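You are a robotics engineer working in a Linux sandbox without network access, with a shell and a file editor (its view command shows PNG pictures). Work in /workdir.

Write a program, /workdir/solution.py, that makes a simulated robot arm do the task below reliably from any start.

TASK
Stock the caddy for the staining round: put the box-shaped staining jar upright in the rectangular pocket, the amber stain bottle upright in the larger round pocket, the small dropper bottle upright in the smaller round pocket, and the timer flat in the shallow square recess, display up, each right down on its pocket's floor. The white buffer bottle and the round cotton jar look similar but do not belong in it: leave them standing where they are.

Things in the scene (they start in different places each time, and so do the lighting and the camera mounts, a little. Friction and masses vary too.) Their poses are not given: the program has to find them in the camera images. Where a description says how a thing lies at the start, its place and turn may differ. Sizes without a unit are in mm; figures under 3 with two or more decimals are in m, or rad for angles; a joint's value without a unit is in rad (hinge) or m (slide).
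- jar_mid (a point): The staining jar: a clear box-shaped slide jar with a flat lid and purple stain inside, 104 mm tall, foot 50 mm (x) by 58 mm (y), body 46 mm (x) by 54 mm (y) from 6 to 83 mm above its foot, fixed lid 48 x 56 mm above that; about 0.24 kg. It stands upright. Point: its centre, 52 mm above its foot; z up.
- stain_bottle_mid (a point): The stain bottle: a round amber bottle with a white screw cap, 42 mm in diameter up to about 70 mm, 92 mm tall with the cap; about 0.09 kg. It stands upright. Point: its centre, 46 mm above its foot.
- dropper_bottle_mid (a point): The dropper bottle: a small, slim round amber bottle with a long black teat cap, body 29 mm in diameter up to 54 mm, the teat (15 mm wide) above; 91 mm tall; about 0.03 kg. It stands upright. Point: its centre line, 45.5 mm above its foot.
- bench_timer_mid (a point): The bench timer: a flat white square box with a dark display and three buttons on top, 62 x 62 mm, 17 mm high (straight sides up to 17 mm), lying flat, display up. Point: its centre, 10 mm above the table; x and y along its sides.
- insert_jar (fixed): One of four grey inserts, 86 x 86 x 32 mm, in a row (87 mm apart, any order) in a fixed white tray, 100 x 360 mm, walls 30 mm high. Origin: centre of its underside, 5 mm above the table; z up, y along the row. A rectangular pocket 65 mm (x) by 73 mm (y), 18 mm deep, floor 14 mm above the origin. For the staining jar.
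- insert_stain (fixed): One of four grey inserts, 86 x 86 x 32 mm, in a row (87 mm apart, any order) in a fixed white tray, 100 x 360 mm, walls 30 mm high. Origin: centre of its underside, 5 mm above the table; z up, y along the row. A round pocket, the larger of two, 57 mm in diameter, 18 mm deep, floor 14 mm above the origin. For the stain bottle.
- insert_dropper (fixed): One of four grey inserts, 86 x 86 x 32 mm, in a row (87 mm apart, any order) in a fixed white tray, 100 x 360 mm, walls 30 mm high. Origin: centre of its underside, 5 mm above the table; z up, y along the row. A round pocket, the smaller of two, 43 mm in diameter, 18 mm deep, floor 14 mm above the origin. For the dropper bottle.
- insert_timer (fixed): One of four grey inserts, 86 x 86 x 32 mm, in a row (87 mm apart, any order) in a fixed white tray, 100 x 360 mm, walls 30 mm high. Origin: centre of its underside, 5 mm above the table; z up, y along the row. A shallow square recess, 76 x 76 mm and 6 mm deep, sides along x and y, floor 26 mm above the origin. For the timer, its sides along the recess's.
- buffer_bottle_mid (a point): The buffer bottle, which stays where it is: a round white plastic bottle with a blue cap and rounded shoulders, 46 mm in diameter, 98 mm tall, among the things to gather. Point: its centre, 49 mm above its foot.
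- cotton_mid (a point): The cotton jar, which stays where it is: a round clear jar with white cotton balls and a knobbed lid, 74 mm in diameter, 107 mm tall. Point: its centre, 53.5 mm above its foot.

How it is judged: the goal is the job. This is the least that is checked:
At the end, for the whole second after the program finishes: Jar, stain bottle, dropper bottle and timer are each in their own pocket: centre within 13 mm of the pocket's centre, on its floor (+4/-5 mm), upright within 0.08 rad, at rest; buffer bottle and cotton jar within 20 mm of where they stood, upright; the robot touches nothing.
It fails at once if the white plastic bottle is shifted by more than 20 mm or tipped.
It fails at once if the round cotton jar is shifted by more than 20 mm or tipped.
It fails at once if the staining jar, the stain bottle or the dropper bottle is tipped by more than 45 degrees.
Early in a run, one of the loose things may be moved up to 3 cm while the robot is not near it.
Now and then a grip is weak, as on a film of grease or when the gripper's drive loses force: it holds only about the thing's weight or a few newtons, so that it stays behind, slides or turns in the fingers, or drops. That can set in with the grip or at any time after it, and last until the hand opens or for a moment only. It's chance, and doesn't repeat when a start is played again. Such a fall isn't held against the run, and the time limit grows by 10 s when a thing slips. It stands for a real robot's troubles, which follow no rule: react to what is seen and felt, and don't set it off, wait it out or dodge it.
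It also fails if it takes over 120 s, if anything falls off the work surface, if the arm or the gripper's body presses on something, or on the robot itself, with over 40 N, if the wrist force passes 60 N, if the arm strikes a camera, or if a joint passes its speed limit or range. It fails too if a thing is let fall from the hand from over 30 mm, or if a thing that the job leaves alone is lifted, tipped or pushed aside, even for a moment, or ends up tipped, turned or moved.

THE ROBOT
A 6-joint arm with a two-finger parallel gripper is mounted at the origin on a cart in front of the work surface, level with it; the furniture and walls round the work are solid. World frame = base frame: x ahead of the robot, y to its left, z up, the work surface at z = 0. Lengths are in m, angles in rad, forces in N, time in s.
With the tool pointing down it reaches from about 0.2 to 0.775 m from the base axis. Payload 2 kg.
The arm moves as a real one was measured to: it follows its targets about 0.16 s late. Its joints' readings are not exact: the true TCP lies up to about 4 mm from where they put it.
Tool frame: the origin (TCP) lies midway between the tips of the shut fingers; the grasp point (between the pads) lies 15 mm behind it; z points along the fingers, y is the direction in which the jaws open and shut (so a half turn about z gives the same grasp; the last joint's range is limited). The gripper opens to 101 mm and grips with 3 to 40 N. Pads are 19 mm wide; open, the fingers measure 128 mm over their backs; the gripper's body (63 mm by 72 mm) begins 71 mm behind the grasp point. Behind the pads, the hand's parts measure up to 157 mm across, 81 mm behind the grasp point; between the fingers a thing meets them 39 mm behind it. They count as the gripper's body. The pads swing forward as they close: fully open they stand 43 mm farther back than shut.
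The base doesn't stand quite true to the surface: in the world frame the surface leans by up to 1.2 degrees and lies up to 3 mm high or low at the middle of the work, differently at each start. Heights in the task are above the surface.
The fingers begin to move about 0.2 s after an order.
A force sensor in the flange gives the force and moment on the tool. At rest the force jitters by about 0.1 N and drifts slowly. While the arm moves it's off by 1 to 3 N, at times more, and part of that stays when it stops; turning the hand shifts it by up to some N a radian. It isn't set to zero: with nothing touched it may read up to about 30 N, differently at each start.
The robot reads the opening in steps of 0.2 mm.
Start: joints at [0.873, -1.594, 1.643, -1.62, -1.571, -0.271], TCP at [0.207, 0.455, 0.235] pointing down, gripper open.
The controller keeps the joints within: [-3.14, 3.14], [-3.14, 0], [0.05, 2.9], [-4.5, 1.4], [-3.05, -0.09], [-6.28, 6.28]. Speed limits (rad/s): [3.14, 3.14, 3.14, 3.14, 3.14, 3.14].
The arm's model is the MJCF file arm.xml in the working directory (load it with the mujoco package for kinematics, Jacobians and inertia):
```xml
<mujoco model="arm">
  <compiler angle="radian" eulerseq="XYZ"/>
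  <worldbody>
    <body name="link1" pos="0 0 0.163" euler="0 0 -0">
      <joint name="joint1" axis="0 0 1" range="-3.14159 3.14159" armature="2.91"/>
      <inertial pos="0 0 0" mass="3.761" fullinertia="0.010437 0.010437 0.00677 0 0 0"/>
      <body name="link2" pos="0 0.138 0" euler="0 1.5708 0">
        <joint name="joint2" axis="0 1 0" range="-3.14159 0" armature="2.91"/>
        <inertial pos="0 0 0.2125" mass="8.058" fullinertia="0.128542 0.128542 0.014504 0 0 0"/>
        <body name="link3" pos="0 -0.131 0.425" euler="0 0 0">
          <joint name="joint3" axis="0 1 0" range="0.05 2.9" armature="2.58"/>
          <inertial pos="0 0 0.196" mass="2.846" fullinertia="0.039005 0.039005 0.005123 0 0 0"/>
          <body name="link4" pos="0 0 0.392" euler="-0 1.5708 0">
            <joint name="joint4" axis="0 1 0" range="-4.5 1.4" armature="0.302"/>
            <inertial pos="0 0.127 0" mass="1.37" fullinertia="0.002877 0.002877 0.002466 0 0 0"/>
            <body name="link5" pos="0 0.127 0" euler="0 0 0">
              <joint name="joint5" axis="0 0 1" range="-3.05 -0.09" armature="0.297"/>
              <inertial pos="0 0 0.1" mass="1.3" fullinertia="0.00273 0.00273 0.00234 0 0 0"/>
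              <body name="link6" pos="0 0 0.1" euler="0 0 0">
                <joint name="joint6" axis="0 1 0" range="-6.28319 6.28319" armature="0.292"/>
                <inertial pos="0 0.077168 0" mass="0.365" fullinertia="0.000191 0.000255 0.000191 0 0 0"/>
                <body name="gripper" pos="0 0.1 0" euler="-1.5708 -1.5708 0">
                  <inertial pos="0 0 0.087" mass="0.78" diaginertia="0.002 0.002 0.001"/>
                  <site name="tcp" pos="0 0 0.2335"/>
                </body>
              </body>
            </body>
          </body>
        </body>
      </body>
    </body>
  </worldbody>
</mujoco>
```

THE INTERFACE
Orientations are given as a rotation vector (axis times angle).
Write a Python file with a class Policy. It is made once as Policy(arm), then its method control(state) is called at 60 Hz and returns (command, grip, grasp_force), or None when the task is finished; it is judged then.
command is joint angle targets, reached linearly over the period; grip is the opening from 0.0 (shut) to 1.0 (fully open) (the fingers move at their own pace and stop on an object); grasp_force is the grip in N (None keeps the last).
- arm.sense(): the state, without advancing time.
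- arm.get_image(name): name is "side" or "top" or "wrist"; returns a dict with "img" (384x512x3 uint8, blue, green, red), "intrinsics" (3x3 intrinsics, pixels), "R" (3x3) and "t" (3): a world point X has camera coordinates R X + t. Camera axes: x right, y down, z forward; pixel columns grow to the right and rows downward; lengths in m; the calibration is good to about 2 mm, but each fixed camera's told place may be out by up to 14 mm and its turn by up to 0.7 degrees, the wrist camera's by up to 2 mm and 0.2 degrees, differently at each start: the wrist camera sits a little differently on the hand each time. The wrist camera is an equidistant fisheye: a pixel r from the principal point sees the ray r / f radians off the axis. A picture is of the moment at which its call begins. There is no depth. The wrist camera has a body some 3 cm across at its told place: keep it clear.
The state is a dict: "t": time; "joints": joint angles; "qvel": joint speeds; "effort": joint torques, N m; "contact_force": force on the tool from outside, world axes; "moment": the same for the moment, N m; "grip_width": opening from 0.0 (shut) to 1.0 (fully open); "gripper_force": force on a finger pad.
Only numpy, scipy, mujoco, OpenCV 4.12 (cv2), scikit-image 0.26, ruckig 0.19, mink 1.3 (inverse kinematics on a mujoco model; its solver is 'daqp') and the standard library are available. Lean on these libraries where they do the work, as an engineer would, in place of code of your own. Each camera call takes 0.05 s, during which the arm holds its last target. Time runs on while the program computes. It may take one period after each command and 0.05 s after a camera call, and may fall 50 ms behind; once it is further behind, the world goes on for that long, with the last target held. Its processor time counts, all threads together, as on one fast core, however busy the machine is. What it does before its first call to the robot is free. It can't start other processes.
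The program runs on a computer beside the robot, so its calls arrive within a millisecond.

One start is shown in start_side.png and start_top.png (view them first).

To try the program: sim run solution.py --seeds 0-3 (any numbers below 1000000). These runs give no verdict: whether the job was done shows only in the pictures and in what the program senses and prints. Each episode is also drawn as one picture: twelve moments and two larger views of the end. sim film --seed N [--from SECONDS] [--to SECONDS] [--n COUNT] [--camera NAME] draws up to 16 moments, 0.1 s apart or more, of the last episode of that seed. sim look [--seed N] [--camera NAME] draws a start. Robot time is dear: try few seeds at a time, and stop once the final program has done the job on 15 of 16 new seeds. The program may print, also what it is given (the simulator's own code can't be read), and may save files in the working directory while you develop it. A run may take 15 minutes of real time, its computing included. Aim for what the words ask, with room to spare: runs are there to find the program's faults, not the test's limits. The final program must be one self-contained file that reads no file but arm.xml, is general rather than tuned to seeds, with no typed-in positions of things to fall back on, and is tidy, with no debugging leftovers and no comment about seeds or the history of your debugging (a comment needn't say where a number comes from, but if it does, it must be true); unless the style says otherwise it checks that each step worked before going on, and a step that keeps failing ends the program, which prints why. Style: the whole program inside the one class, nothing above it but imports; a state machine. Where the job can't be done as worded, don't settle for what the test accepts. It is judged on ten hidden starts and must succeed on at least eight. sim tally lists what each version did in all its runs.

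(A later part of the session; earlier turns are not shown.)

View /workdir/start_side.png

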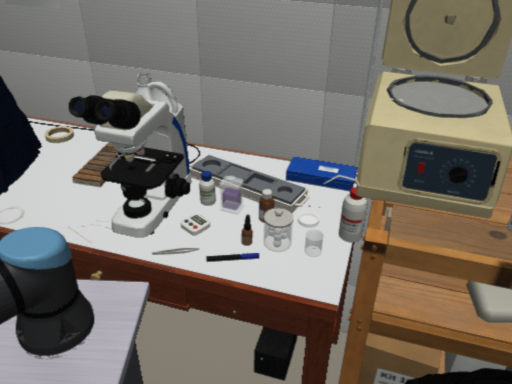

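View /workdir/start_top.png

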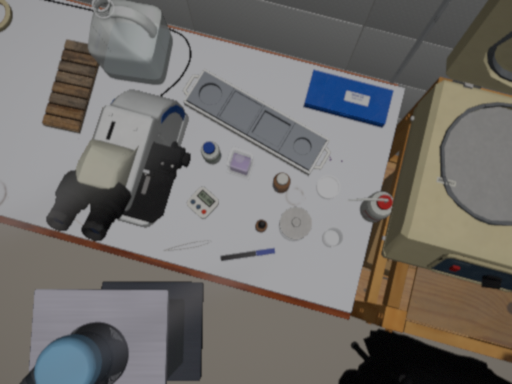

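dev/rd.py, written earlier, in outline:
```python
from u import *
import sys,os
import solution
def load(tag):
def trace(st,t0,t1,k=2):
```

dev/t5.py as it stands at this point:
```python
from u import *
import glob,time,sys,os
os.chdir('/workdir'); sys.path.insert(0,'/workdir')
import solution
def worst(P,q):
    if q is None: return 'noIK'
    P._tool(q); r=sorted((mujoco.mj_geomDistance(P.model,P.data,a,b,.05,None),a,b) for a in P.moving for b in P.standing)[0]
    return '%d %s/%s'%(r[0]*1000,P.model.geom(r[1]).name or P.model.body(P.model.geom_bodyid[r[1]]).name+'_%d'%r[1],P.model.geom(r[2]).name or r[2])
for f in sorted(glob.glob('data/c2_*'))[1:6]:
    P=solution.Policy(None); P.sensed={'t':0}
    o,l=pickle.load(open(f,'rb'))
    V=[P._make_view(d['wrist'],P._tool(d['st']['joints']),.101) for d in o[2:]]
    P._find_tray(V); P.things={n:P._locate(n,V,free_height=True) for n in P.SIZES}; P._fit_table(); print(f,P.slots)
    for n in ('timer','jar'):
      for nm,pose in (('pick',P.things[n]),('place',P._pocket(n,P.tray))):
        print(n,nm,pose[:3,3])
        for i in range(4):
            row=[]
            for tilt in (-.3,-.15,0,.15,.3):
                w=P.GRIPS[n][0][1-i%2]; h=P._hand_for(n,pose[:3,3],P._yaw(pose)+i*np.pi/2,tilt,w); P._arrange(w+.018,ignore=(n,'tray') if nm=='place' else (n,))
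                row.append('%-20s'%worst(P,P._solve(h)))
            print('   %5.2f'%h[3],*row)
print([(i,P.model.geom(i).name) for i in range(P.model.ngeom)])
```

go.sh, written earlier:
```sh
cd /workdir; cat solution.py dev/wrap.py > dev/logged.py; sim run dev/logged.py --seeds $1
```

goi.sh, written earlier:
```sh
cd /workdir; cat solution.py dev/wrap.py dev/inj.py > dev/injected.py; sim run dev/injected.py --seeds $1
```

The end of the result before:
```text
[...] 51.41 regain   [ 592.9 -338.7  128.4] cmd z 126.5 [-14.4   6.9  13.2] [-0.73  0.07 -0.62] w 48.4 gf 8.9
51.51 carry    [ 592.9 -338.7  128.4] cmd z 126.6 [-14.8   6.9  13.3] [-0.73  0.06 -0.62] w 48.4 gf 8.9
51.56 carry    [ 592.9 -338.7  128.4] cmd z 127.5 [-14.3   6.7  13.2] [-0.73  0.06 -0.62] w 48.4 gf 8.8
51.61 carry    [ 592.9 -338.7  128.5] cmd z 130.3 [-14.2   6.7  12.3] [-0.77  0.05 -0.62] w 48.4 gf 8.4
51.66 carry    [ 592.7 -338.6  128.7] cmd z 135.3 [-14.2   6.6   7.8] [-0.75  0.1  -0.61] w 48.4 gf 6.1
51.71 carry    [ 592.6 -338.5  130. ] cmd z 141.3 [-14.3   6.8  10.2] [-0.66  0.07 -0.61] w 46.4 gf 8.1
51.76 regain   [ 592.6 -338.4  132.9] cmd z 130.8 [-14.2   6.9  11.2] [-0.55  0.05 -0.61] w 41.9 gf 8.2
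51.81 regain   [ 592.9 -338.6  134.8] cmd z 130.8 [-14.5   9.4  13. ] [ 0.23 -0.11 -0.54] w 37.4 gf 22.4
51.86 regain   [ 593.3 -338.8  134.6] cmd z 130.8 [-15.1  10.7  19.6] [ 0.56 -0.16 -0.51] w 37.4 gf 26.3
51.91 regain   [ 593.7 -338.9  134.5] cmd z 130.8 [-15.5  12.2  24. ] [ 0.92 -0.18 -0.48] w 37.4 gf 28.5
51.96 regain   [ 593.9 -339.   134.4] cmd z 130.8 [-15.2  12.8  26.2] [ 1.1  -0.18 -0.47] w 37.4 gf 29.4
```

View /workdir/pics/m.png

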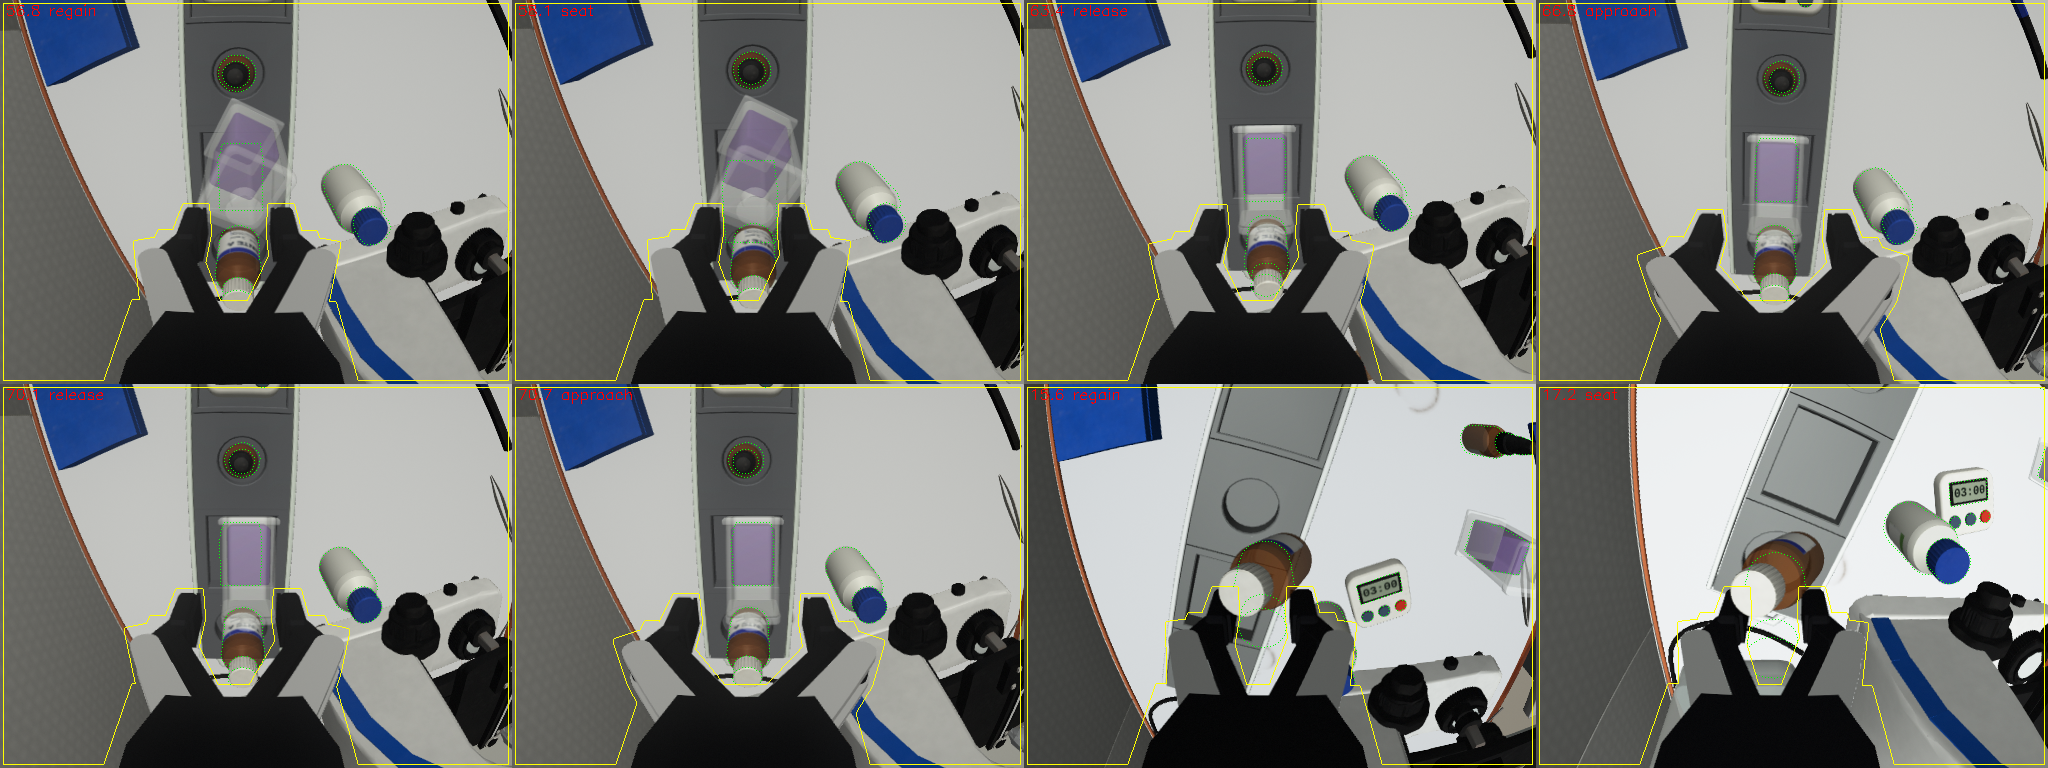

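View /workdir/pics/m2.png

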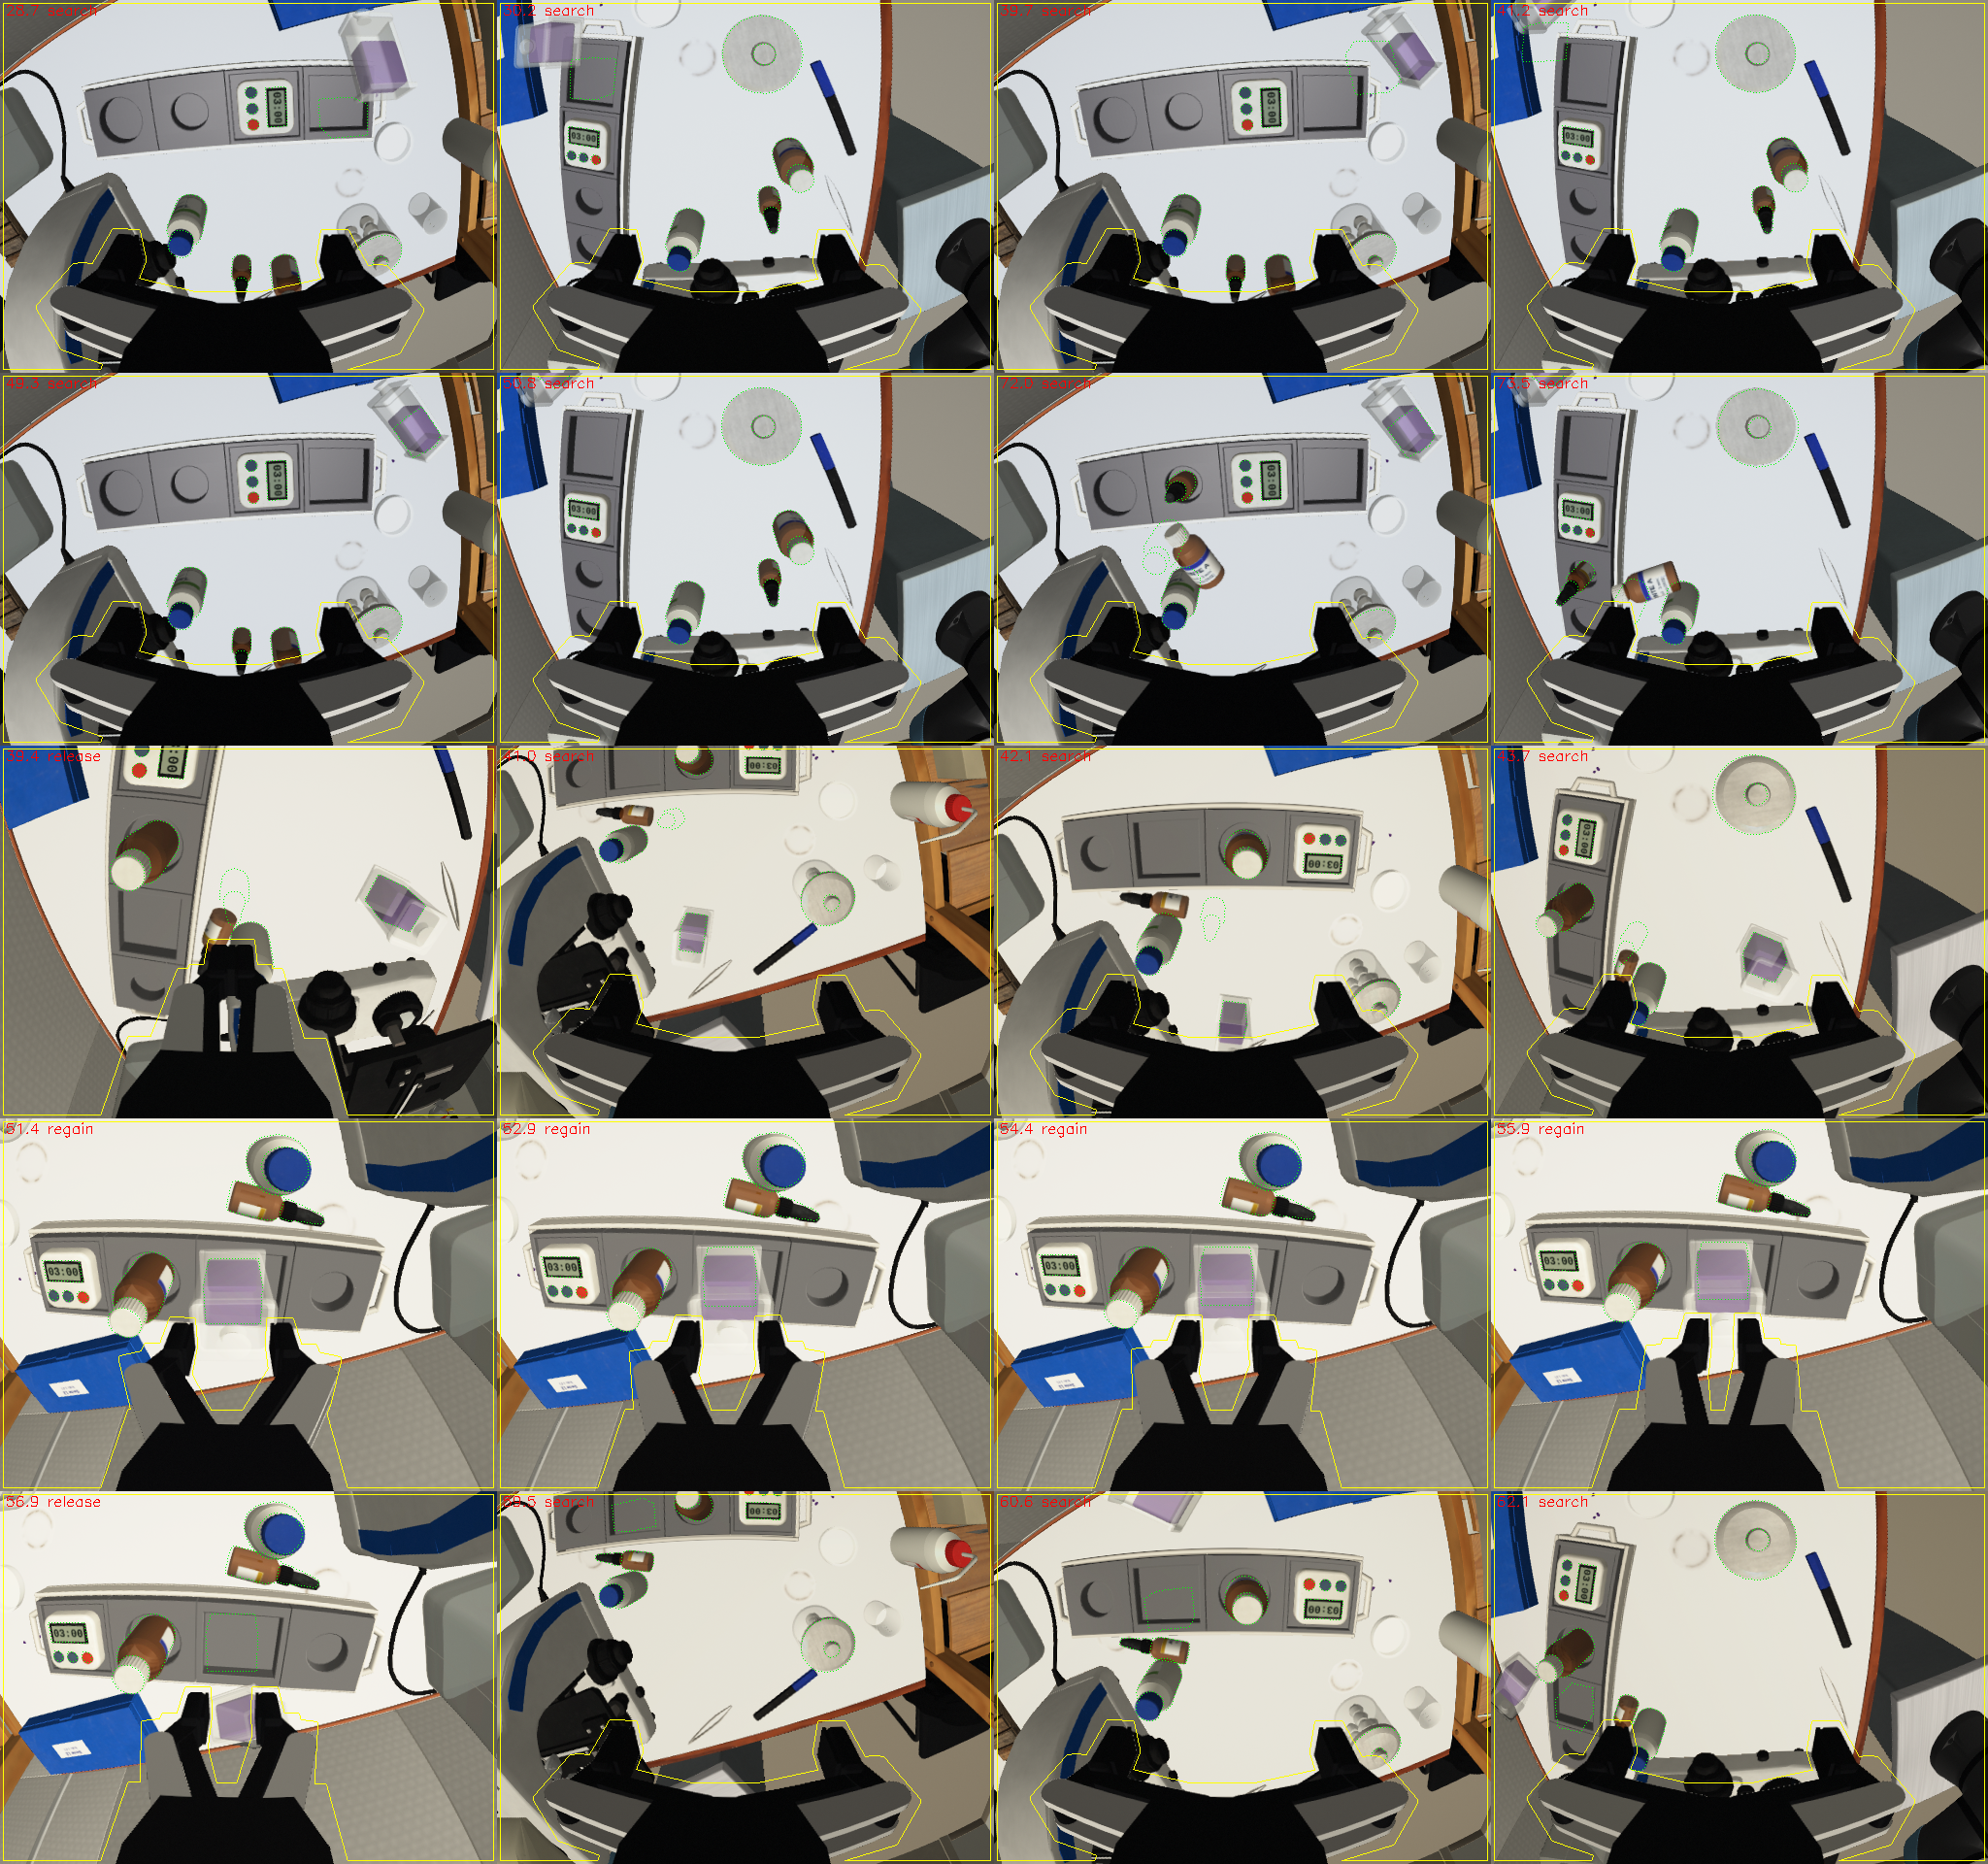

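```bash
cd /workdir/dev; cat > t5.py <<'E'
from rd import *
def worst(P,q):
    if q is None: return 'noIK'
    P._tool(q); r=sorted((P._gap(a,b),a,b) for a in P.moving for b in P.standing)[0]
    return '%d %s/%s'%(r[0]*1000,P.model.geom(r[1]).name or P.model.body(P.model.geom_bodyid[r[1]]).name,P.model.geom(r[2]).name or P.fixtures.index(r[2]))
def table(P,n):
      for nm,pose,play in (('pick',P.things[n],.017),('place',P._pocket(n,P.tray),.011)):
        print(n,nm,pose[:3,3])
        rows={}
        for tilt in (-.42,-.3,-.2,-.1,0,.1,.2,.3,.42):
            P.TIGHT=-9; H=P._holds(n,pose,tilt,play); P.TIGHT=.002
            for h in H:
                P._arrange(h.width+play,ignore=(n,'tray') if nm=='place' else (n,)); rows.setdefault(round(h.hand[3],2),[]).append('%-17s'%worst(P,h.joints))
        for k in sorted(rows): print('%5.2f'%k,*rows[k])
if __name__=='__main__':
  st,p=load(sys.argv[1]); P=solution.Policy(None)
  for i in map(int,sys.argv[3:]):
    t,state,shot,tool,op,P.things,job,P.tray,P.slots,P.table=p[i]; print(t,P.slots,{n:T[:2,3].round(3) for n,T in P.things.items()})
    table(P,sys.argv[2])
E
python t5.py 0139 timer 4 -1
```

```text
10.85 {'timer': np.int64(0), 'jar': np.int64(2), 'stain': np.int64(3), 'dropper': np.int64(1)} {'timer': array([ 0.46 , -0.282]), 'jar': array([ 0.332, -0.306]), 'stain': array([ 0.421, -0.383]), 'dropper': array([ 0.33 , -0.409]), 'buffer': array([ 0.523, -0.265]), 'cotton': array([ 0.187, -0.467])}
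timer pick [ 0.46   -0.2819  0.0007]
-4.69 -7 hand4/buffer   -8 hand4/buffer   -10 hand6/buffer  -15 hand6/buffer  -21 hand6/buffer  -28 hand6/buffer  -41 link5/4       -55 link5/4       -74 link5/4      
-3.12 -29 hand0/buffer  -18 hand0/buffer  -9 hand6/2        -7 hand6/2        -6 hand6/2        -4 hand6/2        -2 hand6/2        0 hand6/2         -4 gripper/jar   
-1.55 -74 link5/4       -55 link5/4       -41 link5/4       -28 hand3/buffer  -21 hand3/buffer  -15 hand3/buffer  -10 hand3/buffer  -8 hand1/buffer   -7 hand1/buffer  
 0.02 1 hand3/2         0 hand3/2         -2 hand3/2        -4 hand3/2        -6 hand3/2        -7 hand3/2        -9 hand3/2        -18 hand0/buffer  -29 hand0/buffer 
timer place [ 0.4999 -0.4807  0.0335]
-3.75 -48 link2/11      -48 link2/11      -26 link2/11      -5 link2/11       11 link2/11       24 link2/jar      24 link2/jar      24 link2/jar      24 link2/jar     
-2.18 8 link2/12        11 link2/12       13 link2/12       14 link2/12       11 link2/11       -3 gripper/8      -12 gripper/8     -16 gripper/8     -21 gripper/8    
-0.60 24 link2/jar      24 link2/jar      24 link2/jar      24 link2/jar      11 link2/11       -5 link2/11       -26 link2/11      -48 link2/11      -48 link2/11     
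 0.97 -3 link2/11       -1 link2/11       2 link2/11        6 link2/11        11 link2/11       14 link2/12       13 link2/12       11 link2/12       8 link2/12       
44.7 {'timer': np.int64(0), 'jar': np.int64(2), 'stain': np.int64(3), 'dropper': np.int64(1)} {'timer': array([ 0.459, -0.282]), 'jar': array([ 0.598, -0.337]), 'stain': array([ 0.647, -0.262]), 'dropper': array([ 0.549, -0.408]), 'buffer': array([ 0.523, -0.265]), 'cotton': array([ 0.187, -0.465])}
timer pick [ 0.4592 -0.2817  0.0007]
-4.68 -7 hand4/buffer   -8 hand4/buffer   -10 hand6/buffer  -16 hand6/buffer  -22 hand6/buffer  -28 hand6/buffer  -41 link5/4       -55 link5/4       -74 link5/4      
-3.11 -28 hand0/buffer  -17 hand0/buffer  -9 hand6/2        -7 hand6/2        -6 hand6/2        -4 hand6/2        -2 hand6/2        0 hand6/2         1 hand6/2        
-1.54 -74 link5/4       -55 link5/4       -41 link5/4       -28 hand3/buffer  -22 hand3/buffer  -16 hand3/buffer  -10 hand3/buffer  -8 hand1/buffer   -7 hand1/buffer  
 0.03 1 hand3/2         0 hand3/2         -2 hand3/2        -4 hand3/2        -6 hand3/2        -7 hand3/2        -9 hand3/2        -17 hand0/buffer  -28 hand0/buffer 
timer place [ 0.4999 -0.4807  0.0335]
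-3.75 -48 link2/11      -48 link2/11      -26 link2/11      -5 link2/11       5 hand6/dropper   5 hand6/dropper   5 hand6/dropper   6 hand6/dropper   8 hand6/dropper  
-2.18 8 hand0/dropper   11 link2/12       13 link2/12       14 link2/12       11 link2/11       -3 gripper/8      -12 gripper/8     -16 gripper/8     -21 gripper/8    
-0.60 8 hand3/dropper   6 hand3/dropper   5 hand3/dropper   5 hand3/dropper   5 hand3/dropper   -5 link2/11       -26 link2/11      -48 link2/11      -48 link2/11     
 0.97 -3 link2/11       -1 link2/11       2 link2/11        6 link2/11        11 link2/11       14 link2/12       13 link2/12       11 link2/12       8 hand0/dropper
```

```bash
cd /workdir; cat -n solution.py | sed -n 1,480p
```

```bash
cd /workdir; cat -n solution.py | sed -n 480,1000p
```

```bash
cd /workdir; cat dev/wrap.py dev/inj.py dev/go.sh dev/goi.sh dev/ed.py dev/rd.py dev/t5.py dev/t6.py; ls dev/data data 2>/dev/null; sim tally
```

```text
     1	import itertools
     2	from types import SimpleNamespace
     3	
     4	import cv2
     5	import mink
     6	import mujoco
     7	import numpy as np
     8	import ruckig
     9	from scipy.optimize import least_squares, linear_sum_assignment
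    10	
    11	
    12	class Policy:
    13	    """Stocks the staining caddy, working from the wrist camera.
    14	
    15	    A state machine: each state is a generator that yields once per control period and returns the
    16	    name of the next state.
    17	
    18	        survey -> plan -> approach -> grasp -> lift -> carry -> seat -> release -> plan ... -> inspect
    19	        a slip while lifting:    lift -> set_down -> release -> plan
    20	        a slip on the way:       carry or seat -> regain -> carry, or release if the thing is gone
    21	        a thing not found again: -> search -> plan
    22	
    23	    A "hand" is the vector (x, y, z, yaw, tilt) of the TCP; the tilt is about the jaws' axis.
    24	    The pose of a thing is a 4x4 matrix with its origin in the middle of its foot.
    25	    """
    26	
    27	    PERIOD = 1 / 60
    28	    FULL_OPENING = 0.101
    29	    MAX_TRIES, MAX_UPSETS = 8, 3
    30	
    31	    # Footprint (one number: a diameter) and height.
    32	    SIZES = {"timer": ((0.062, 0.062), 0.020), "jar": ((0.050, 0.058), 0.104), "stain": ((0.042,), 0.092),
    33	             "dropper": ((0.029,), 0.091), "buffer": ((0.046,), 0.098), "cotton": ((0.074,), 0.107)}
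    34	    # Outline and depth.
    35	    POCKETS = {"timer": ((0.076, 0.076), 0.006), "jar": ((0.065, 0.073), 0.018),
    36	               "stain": ((0.057,), 0.018), "dropper": ((0.043,), 0.018)}
    37	    # Width across the thing's x and y, height of the fingertips above its foot, force.
    38	    GRIPS = {"timer": ((0.061, 0.061), 0.008, 25), "jar": ((0.047, 0.055), 0.064, 35),
    39	             "stain": ((0.041, 0.041), 0.040, 25), "dropper": ((0.028, 0.028), 0.028, 18)}
    40	    INSERT_PITCH, INSERT_TOP = 0.087, 0.037
    41	
    42	    # The cell: the part of the bench that is searched, the viewpoints, and keep-out zones round the
    43	    # fixtures. The zones are in mm in the bench's axes: x from its front to its back, z above its top.
    44	    WORK_AREA = ((0.10, 0.74), (-0.60, -0.18))
    45	    CROSSING = (0.38, -0.32, 0.50, -0.6, 0.0)
    46	    VIEWPOINTS = ((0.40, -0.36, 0.28, -0.6, 0.0), (0.53, -0.37, 0.20, -0.6, 0.0), (0.37, -0.36, 0.20, -1.9, 0.0))
    47	    BENCH_YAW = -0.26
    48	    CAMERA_SIDE = -1.75  # the yaw at which the camera is on the side away from the microscope
    49	    KEEP_OUT_PRISMS = (  # y range, outline in x and z
    50	        ((-550, 500), ((260, -50), (260, -5), (850, -5), (850, -50))),  # bench top
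    51	        ((-56, 76), ((325, 0), (325, 42), (615, 42), (615, 0))),  # microscope: foot
    52	        ((-90, 110), ((465, 35), (465, 92), (528, 92), (528, 35))),  # focus knobs
    53	        ((-88, 90), ((330, 135), (330, 175), (440, 192), (485, 192), (485, 85), (430, 85))),  # stage
    54	        ((-45, 63), ((325, 265), (325, 310), (515, 310), (575, 232), (603, 160), (614, 40), (500, 40))),  # limb
    55	        ((-34, 52), ((335, 305), (335, 378), (365, 386), (440, 365), (455, 305))),  # head
    56	        ((20, 210), ((680, 0), (680, 300), (860, 300), (860, 0))),  # canister
    57	        ((-1000, -535), ((360, 200), (360, 800), (900, 800), (900, 200))),  # centrifuge
    58	        ((-570, -455), ((460, 0), (460, 185), (550, 185), (550, 0))),  # wash bottle
    59	        ((-485, -430), ((380, 0), (380, 65), (435, 65), (435, 0))),  # beaker
    60	        ((-510, -295), ((700, 0), (700, 40), (820, 40), (820, 0))),  # slide box
    61	    )
    62	    KEEP_OUT_RODS = (  # radius, ends
    63	        (20, (272, -23, 373, 320, -23, 345)), (20, (272, 42, 373, 320, 42, 345)),  # eyepieces
    64	        (33, (322, -23, 340, 345, -23, 326)), (33, (322, 42, 340, 345, 42, 326)),  # their housings
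    65	        (7, (291, -219, 6, 342, -336, 6)),  # marker pen
    66	    )
    67	    TRAVEL_HEIGHT = 0.145  # of the empty hand
    68	    CARRY_LOW, CARRY_HIGH = 0.026, 0.105  # of a thing's foot above the tray
    69	    PICK_PLAY, RELEASE_PLAY = 0.017, 0.011  # how much wider than the thing the fingers open
    70	    ROOMY, TIGHT = 0.012, 0.002  # the gap to obstacles that is aimed for, and the least accepted
    71	    TILTS = (0.0, 0.1, -0.1, 0.2, -0.2, 0.3, -0.3, 0.42, -0.42)
    72	    RIGHTING_TILTS = (0.6, -0.6, 0.78, -0.78, 0.95, -0.95)
    73	
    74	    def __init__(self, arm):
    75	        self.arm = arm
    76	        self._build_looks()
    77	        self._build_cell()
    78	        self.things, self.slots, self.stocked = {}, {}, set()
    79	        self.tries, self.searches = dict.fromkeys(self.POCKETS, 0), 0
    80	        self.tray, self.table = None, np.zeros(3)
    81	        self.sensed = self.joints = self.hand = self.job = None
    82	        self.opening, self.force = self.FULL_OPENING, 20.0
    83	        self.state, self.step = "survey", self._survey()
    84	
    85	    def control(self, state):
    86	        self.sensed = state
    87	        if self.joints is None:
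    88	            self.joints = np.array(state["joints"])
    89	        while self.state != "end":
    90	            try:
    91	                next(self.step)
    92	                return self.joints, self.opening / self.FULL_OPENING, self.force
    93	            except StopIteration as result:
    94	                self.state = result.value
    95	                self.step = None if self.state == "end" else getattr(self, "_" + self.state)()
    96	        return None
    97	
    98	    def _say(self, text):
    99	        print(f"{self.sensed['t']:6.1f} s  {self.state}: {text}")
   100	
   101	    def _give_up(self, reason):
   102	        self._say(f"giving up, {reason}")
   103	        return "end"
   104	
   105	    # ------------------------------------------------------------------ states
   106	
   107	    def _survey(self):
   108	        """Crosses over the microscope, then finds the tray, the things and the plane of the bench."""
   109	        tool = self._tool(self.joints)
   110	        yield from self._swing(np.r_[0.9 * tool[:2, 3], self.CROSSING[2], self._yaw(tool), 0.0])
   111	        yield from self._swing(np.array(self.CROSSING))
   112	        for attempt in range(3):
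   113	            views = yield from self._tour()
   114	            if not self._find_tray(views):
   115	                continue
   116	            found = {name: self._locate(name, views, free_height=True) for name in self.SIZES}
   117	            self.things = {name: pose for name, pose in found.items() if pose is not None}
   118	            # The cotton jar matters only as an obstacle, and may stand out of sight, well clear of the work.
   119	            if set(self.SIZES) - set(self.things) <= ({"cotton"} if attempt else set()):
   120	                self._fit_table()
   121	                return "plan"
   122	        missing = ["tray"] if self.tray is None else sorted(set(self.SIZES) - set(self.things))
   123	        return self._give_up(f"cannot find: {', '.join(missing)}")
   124	
   125	    def _plan(self):
   126	        """Picks the thing to move next, and how."""
   127	        yield
   128	        todo = frozenset(self.POCKETS) - self.stocked
   129	        if not todo:
   130	            return "inspect"
   131	        self.job = self._plan_order(todo, {})[1]
   132	        if self.job is None:
   133	            return self._give_up(f"no clear way to move: {', '.join(sorted(todo))}")
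   134	        self.tries[self.job.name] += 1
   135	        if self.tries[self.job.name] > self.MAX_TRIES:
   136	            return self._give_up(f"the {self.job.name} is not in its pocket after {self.MAX_TRIES} tries")
   137	        self._say(f"{self.job.name} next, with {1000 * self.job.room:.0f} mm of room")
   138	        return "approach"
   139	
   140	    def _approach(self):
   141	        """Hovers over the thing and checks that it and its neighbours are still where they were."""
   142	        job = self.job
   143	        self.opening = job.width + self.PICK_PLAY
   144	        if not (yield from self._travel(self._above(job.pick))):
   145	            return self._give_up(f"the way to the {job.name} is blocked")
   146	        view = yield from self._look()
   147	        before = dict(self.things)
   148	        if job.name in self._refresh([view], set(self.things) - self.stocked):
   149	            return "search"
   150	        moved = [name for name in before if np.linalg.norm((self.things[name] - before[name])[:3, 3]) > 0.006]
   151	        turn = self._wrap(self._yaw(self.things[job.name]) - self._yaw(before[job.name]), np.pi)
   152	        if not self._is_box(job.name) or self._leans(before[job.name]):
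   153	            turn = 0.0
   154	        if moved or abs(turn) > 0.15:
   155	            self._say(f"moved: {', '.join(moved or [job.name])}")
   156	            return "plan"
   157	        job.pick += np.r_[(self.things[job.name] - before[job.name])[:3, 3], turn, 0]
   158	        return "grasp"
   159	
   160	    def _grasp(self):
   161	        """Comes down round the thing, closes, and checks the width at which the fingers stop."""
   162	        job = self.job
   163	        yield from self._move(self._above(job.pick))
   164	        if (yield from self._move(job.pick, speed=0.15, limit=7.0)):
   165	            self._say("met something on the way down")
   166	            return "release"
   167	        yield from self._wait(0.1)
   168	        self.force = self.GRIPS[job.name][2]
   169	        yield from self._set_fingers(0.0)
   170	        if abs(self._width() - job.width) > 0.004:
   171	            self._say(f"the fingers stopped at {1000 * self._width():.0f} mm")
   172	            return "release"
   173	        job.width = self._width()
   174	        job.held = np.linalg.inv(self._tool(self.sensed["joints"])) @ self.things[job.name]
   175	        job.held[1, 3] = 0.0
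   176	        return "lift"
   177	
   178	    def _lift(self):
   179	        """Lifts the thing and checks that it has come along in a firm grip."""
   180	        job = self.job
   181	        top = np.r_[self.hand[:2], job.route.pop(0)[2], self.hand[3:]]
   182	        trouble = yield from self._move(top, speed=0.15, holding=True, firmly=True)
   183	        if not trouble and self._update_held((yield from self._look())) > 0.006:
   184	            trouble = "slid"
   185	        if trouble:
   186	            self._say(f"{job.name}: {trouble}")
   187	            return "set_down"
   188	        return "carry"
   189	
   190	    def _set_down(self):
   191	        """Puts a thing that has slipped back where it was lifted from, if it still hangs in the fingers."""
   192	        job = self.job
   193	        yield from self._set_fingers(0.0)
   194	        if self._width() > 0.005:
   195	            job.width = self._width()
   196	            self._update_held((yield from self._look()))
   197	            rise = (self._hand_pose(self.hand) @ job.held - self.things[job.name])[2, 3]
   198	            if rise > 0.002:
   199	                yield from self._lower_onto(self.hand[2] - rise)
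   200	        return "release"
   201	
   202	    def _carry(self):
   203	        job = self.job
   204	        while job.route:
   205	            trouble = yield from self._move(job.route[0], speed=0.22, holding=True)
   206	            if trouble:
   207	                self._say(f"{job.name}: {trouble}")
   208	                return "regain"
   209	            job.route.pop(0)
   210	        return "seat"
   211	
   212	    def _regain(self):
   213	        """After trouble on the way: goes on, as much higher as the thing hangs lower, unless it is gone."""
   214	        job = self.job
   215	        yield from self._set_fingers(0.0)
   216	        job.upsets += 1
   217	        self.things[job.name] = self._stood(job.name, self._hand_pose(self.hand) @ job.held)
   218	        if self._width() < 0.005:
   219	            self._say(f"the {job.name} has fallen")
   220	            return "release"
   221	        job.width = self._width()
   222	        self._update_held((yield from self._look()))
   223	        foot = self._hand_pose(self.hand) @ job.held
   224	        rise = self.tray[2, 3] + self.INSERT_TOP + self.CARRY_LOW - foot[2, 3]
   225	        if job.upsets > self.MAX_UPSETS:
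   226	            yield from self._lower_onto(self.hand[2] - (foot - self.things[job.name])[2, 3])
   227	            return "release"
   228	        level = self.hand[2] + max(rise, 0.0)
   229	        job.route = [np.r_[hand[:2], max(hand[2], level), hand[3:]] for hand in [self.hand] + job.route]
   230	        return "carry"
   231	
   232	    def _seat(self):
   233	        """Lines the thing up with its pocket, both seen in one picture, and lowers it to the floor."""
   234	        job = self.job
   235	        view = yield from self._look()
   236	        self._update_held(view)
   237	        goal = self._hand_over(self._pocket(job.name, self._see_tray([view])))
   238	        rim = goal + [0, 0, self.POCKETS[job.name][1] + 0.008, 0, 0]
   239	        trouble = yield from self._move(np.r_[goal[:2], max(self.hand[2], rim[2]), goal[3:]], holding=True)
   240	        trouble = trouble or (yield from self._move(rim, speed=0.12, limit=6.0, holding=True))
   241	        trouble = trouble or (yield from self._lower_onto(goal[2]))
   242	        gap = self.hand[2] - goal[2]
   243	        if gap > 0.005:
   244	            self._say(f"{job.name}: {trouble} {1000 * gap:.0f} mm above the floor")
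   245	            return "regain"
   246	        self.things[job.name] = self._stood(job.name, self._hand_pose(self.hand) @ job.held)
   247	        return "release"
   248	
   249	    def _release(self):
   250	        """Lets go, rises clear and looks where the thing stands."""
   251	        job = self.job
   252	        if self._width() > 0.005:
   253	            yield from self._set_fingers(max(self._width() + self.RELEASE_PLAY, job.width))
   254	        yield from self._move(self._above(self.hand), limit=np.inf)
   255	        views = [(yield from self._look())]
   256	        if self._leans(self.things[job.name]) or self._refresh(views, [job.name]):
   257	            return "search"
   258	        self._take_stock([job.name], views)
   259	        return "plan"
   260	
   261	    def _search(self):
   262	        """Looks over the whole bench for a thing that is not where it was expected."""
   263	        name = self.job.name
   264	        self.searches += 1
   265	        if self.searches > self.MAX_TRIES:
   266	            return self._give_up(f"the {name} cannot be found")
   267	        views = yield from self._tour()
   268	        self._refresh(views, set(self.things) - {name})
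   269	        pose = self._locate_fallen(name, views)
   270	        if pose is None:
   271	            self._say(f"the {name} is not seen")
   272	            return "search"
   273	        self.things[name] = pose
   274	        self._take_stock([name], views)
   275	        return "plan"
   276	
   277	    def _inspect(self):
   278	        """Checks all four pockets once more, with the hand well above them."""
   279	        yield from self._travel(np.array(self.VIEWPOINTS[1]))
   280	        views = [(yield from self._look())]
   281	        if self._refresh(views, self.POCKETS):
   282	            views = yield from self._tour()
   283	            unseen = self._refresh(views, self.POCKETS)
   284	            if unseen:
   285	                self.job.name = unseen[0]
   286	                return "search"
   287	        self._take_stock(self.POCKETS, views)
   288	        if len(self.stocked) < len(self.POCKETS):
   289	            return "plan"
   290	        self._say("the caddy is stocked")
   291	        return "end"
   292	
   293	    # ------------------------------------------------------------------ motion
   294	
   295	    def _wait(self, seconds):
   296	        for _ in range(round(seconds / self.PERIOD)):
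   297	            yield
   298	
   299	    def _profile(self, start, goal, speed, acceleration):
   300	        """The points of a jerk-limited straight move, one per period."""
   301	        span = np.maximum(np.abs(goal - start), 1e-5)
   302	        request, path = ruckig.InputParameter(1), ruckig.Trajectory(1)
   303	        request.current_position, request.target_position = [0.0], [1.0]
   304	        request.max_velocity, request.max_acceleration = [np.min(speed / span)], [np.min(acceleration / span)]
   305	        request.max_jerk = [9.7 * request.max_acceleration[0]]
   306	        ruckig.Ruckig(1).calculate(request, path)
   307	        for time in np.arange(self.PERIOD, path.duration + self.PERIOD, self.PERIOD):
   308	            yield start + (goal - start) * path.at_time(min(time, path.duration))[0][0]
   309	
   310	    def _swing(self, hand):
   311	        """Moves in joint space."""
   312	        for self.joints in self._profile(self.joints, self._solve(hand), [1.8] * 6, [4.0] * 6):
   313	            yield
   314	        self.hand = hand
   315	
   316	    def _move(self, goal, speed=0.35, limit=12.0, holding=False, firmly=False):
   317	        """Moves in a straight line, watching the force and the grip. Returns None, or why it stopped short."""
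   318	        rest = np.array(self.sensed["contact_force"])
   319	        drift = 0.1 if np.abs(goal - self.hand)[3:].max() > 0.1 else 0.0  # turning shifts the sensor's offset
   320	        path = self._profile(self.hand, goal, [speed] * 3 + [1.8, 0.9], [1.0] * 3 + [5.0, 3.0])
   321	        for hand in itertools.chain(path, itertools.repeat(np.array(goal), 6)):
   322	            joints = self._solve(hand, self.joints)
   323	            if joints is None:
   324	                return "out of reach"
   325	            self.hand, self.joints = hand, joints
   326	            yield
   327	            push = self.sensed["contact_force"] - rest
   328	            rest += drift * push
   329	            if holding and self._width() < self.job.width - 0.003:
   330	                return self._halt("lost grip")
   331	            if firmly and self.sensed["gripper_force"] < 0.4 * self.force:
   332	                return self._halt("weak grip")
   333	            if np.linalg.norm(push) > limit:
   334	                return self._halt("contact")
   335	        return None
   336	
   337	    def _halt(self, reason):
   338	        """Takes the target back to where the arm is, and passes the reason on."""
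   339	        self.joints = np.array(self.sensed["joints"])
   340	        tool = self._tool(self.joints)
   341	        yaw = np.arctan2(tool[0, 1], -tool[1, 1])
   342	        yaw = self.hand[3] + self._wrap(yaw - self.hand[3], 2 * np.pi)
   343	        self.hand = np.r_[tool[:3, 3], yaw, np.arcsin(-tool[2, 0])]
   344	        return reason
   345	
   346	    def _lower_onto(self, height):
   347	        """Lowers the held thing until it is felt to stand, expected with the TCP at the given height."""
   348	        near = np.r_[self.hand[:2], min(height + 0.005, self.hand[2]), self.hand[3:]]
   349	        trouble = yield from self._move(near, speed=0.05, limit=5.0, holding=True)
   350	        if trouble:
   351	            return trouble
   352	        yield from self._wait(0.1)
   353	        return (yield from self._move(np.r_[near[:2], height - 0.006, near[3:]], speed=0.012, limit=3.5, holding=True))
   354	
   355	    def _travel(self, goal):
   356	        """Moves the empty hand above the things, higher up if the direct way is tight. True if it got there."""
   357	        self._arrange(max(self.opening, self._width()))
   358	        enough = min(0.7 * self.ROOMY, self._room(self.joints), self._room(self._solve(goal))) - 0.001
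   359	        for lift in (0.0, 0.05, 0.12, 0.2, 0.3):
   360	            up = [0, 0, lift, 0, 0]
   361	            route = [self.hand + up, goal + up, goal] if lift else [goal]
   362	            if self._route_room([self.hand] + route, enough) >= enough:
   363	                for waypoint in route:
   364	                    if (yield from self._move(waypoint)):
   365	                        return False
   366	                return True
   367	        return False
   368	
   369	    def _tour(self):
   370	        views = []
   371	        self.opening = self.FULL_OPENING
   372	        for viewpoint in self.VIEWPOINTS:
   373	            yield from self._travel(np.array(viewpoint))
   374	            views.append((yield from self._look()))
   375	        return views
   376	
   377	    def _set_fingers(self, opening):
   378	        self.opening = opening
   379	        yield from self._wait(0.35)
   380	        widths = []
   381	        while len(widths) < 6 or (abs(widths[-1] - widths[-6]) > 0.0003 and len(widths) < 120):
   382	            widths.append(self._width())
   383	            yield
   384	
   385	    def _width(self):
   386	        return self.sensed["grip_width"] * self.FULL_OPENING
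   387	
   388	    # ---------------------------------------------------------------- geometry
   389	
   390	    @staticmethod
   391	    def _pose(position=(0, 0, 0), yaw=0.0, pitch=0.0, roll=0.0):
   392	        pose = np.eye(4)
   393	        for turn in np.diag([roll, pitch, yaw]).astype(float):
   394	            pose[:3, :3] = cv2.Rodrigues(turn)[0] @ pose[:3, :3]
   395	        pose[:3, 3] = position
   396	        return pose
   397	
   398	    @staticmethod
   399	    def _apply(pose, points):
   400	        return points @ np.swapaxes(pose[..., :3, :3], -1, -2) + pose[..., None, :3, 3]
   401	
   402	    @staticmethod
   403	    def _yaw(pose):
   404	        return np.arctan2(pose[1, 0], pose[0, 0])
   405	
   406	    @staticmethod
   407	    def _wrap(angle, period):
   408	        return (angle + period / 2) % period - period / 2
   409	
   410	    @staticmethod
   411	    def _leans(pose):
   412	        return pose[2, 2] < np.cos(0.1)
   413	
   414	    def _is_box(self, name):
   415	        return len(self.SIZES[name][0]) == 2
   416	
   417	    @staticmethod
   418	    def _ring(radius, z, count=24, x=0, y=0):
   419	        """Points on a level circle given in mm."""
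   420	        angle = np.arange(count) * 2 * np.pi / count
   421	        return np.c_[x + radius * np.cos(angle), y + radius * np.sin(angle), np.full(count, z)] / 1000
   422	
   423	    @staticmethod
   424	    def _grid(xs, ys, zs):
   425	        """All combinations of the coordinates given in mm."""
   426	        return np.array(list(itertools.product(xs, ys, zs))) / 1000
   427	
   428	    def _hand_pose(self, hand):
   429	        return self._pose(hand[:3], hand[3], hand[4], np.pi)
   430	
   431	    def _above(self, hand):
   432	        return np.r_[hand[:2], max(hand[2], self.TRAVEL_HEIGHT), hand[3:]]
   433	
   434	    def _tool(self, joints):
   435	        self.data.qpos[:] = joints
   436	        mujoco.mj_kinematics(self.model, self.data)
   437	        tool = np.eye(4)
   438	        tool[:3, :3], tool[:3, 3] = self.data.site_xmat[0].reshape(3, 3), self.data.site_xpos[0]
   439	        return tool
   440	
   441	    def _solve(self, hand, seed=None):
   442	        """Joint angles for a hand, or None if it is out of reach."""
   443	        if seed is None:
   444	            base = np.arctan2(hand[1], hand[0]) - 0.25
   445	            seed = np.array([base, -1.4, 1.7, -1.87, -np.pi / 2, base - hand[3]])
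   446	        self.posture.update(seed)
   447	        self.reach.set_target(mink.SE3.from_matrix(self._hand_pose(hand)))
   448	        for _ in range(10):
   449	            change = mink.solve_ik(self.posture, [self.reach], 1.0, "daqp", damping=1e-6, limits=[])
   450	            self.posture.integrate_inplace(change, min(1.0, 0.6 / max(np.abs(change).max(), 1e-9)))
   451	            if np.abs(change).max() < 0.01:
   452	                joints = self.posture.q.copy()
   453	                low, high = self.model.jnt_range.T
   454	                return joints if np.all((joints > low + 0.15) & (joints < high - 0.15)) else None
   455	        return None
   456	
   457	    @staticmethod
   458	    def _pad_setback(opening):
   459	        """How far the fingertips stand behind the TCP: they swing on links 55 mm long."""
   460	        return 0.0549 - np.sqrt(0.055 ** 2 - (0.0032 + min(opening, 0.101) / 2) ** 2)
   461	
   462	    def _hand_boxes(self, opening):
   463	        """The gripper as (pose, half sizes) in the tool frame, its body first."""
   464	        back, half = self._pad_setback(opening), opening / 2
   465	        boxes = [(self._pose((0, 0, -0.16)), (0.0315, 0.036, 0.074))]
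   466	        knuckle, pivot = np.array([half + 0.013, -0.053 - back]), np.array([0.016, -0.106])
   467	        link, middle = knuckle - pivot, (knuckle + pivot) / 2
   468	        for side in (-1, 1):
   469	            boxes += [(self._pose((0, side * (half + 0.00675), -0.016 - back)), (0.0095, 0.00675, 0.016)),
   470	                      (self._pose((0, side * (half + 0.011), -0.043 - back)), (0.0095, 0.011, 0.012)),
   471	                      (self._pose((0, side * middle[0], middle[1]), roll=-side * np.arctan2(*link)),
   472	                       (0.014, 0.014, np.linalg.norm(link) / 2 + 0.010))]
   473	        return boxes
   474	
   475	    def _pocket(self, name, tray):
   476	        """The pose of a pocket's floor."""
   477	        return tray @ self._pose((0, (self.slots[name] - 1.5) * self.INSERT_PITCH, self.INSERT_TOP - self.POCKETS[name][1]))
   478	
   479	    def _ground(self, name, places):
   480	        """The height at which a thing would stand at each place: on the bench, on the tray or in a pocket."""
```

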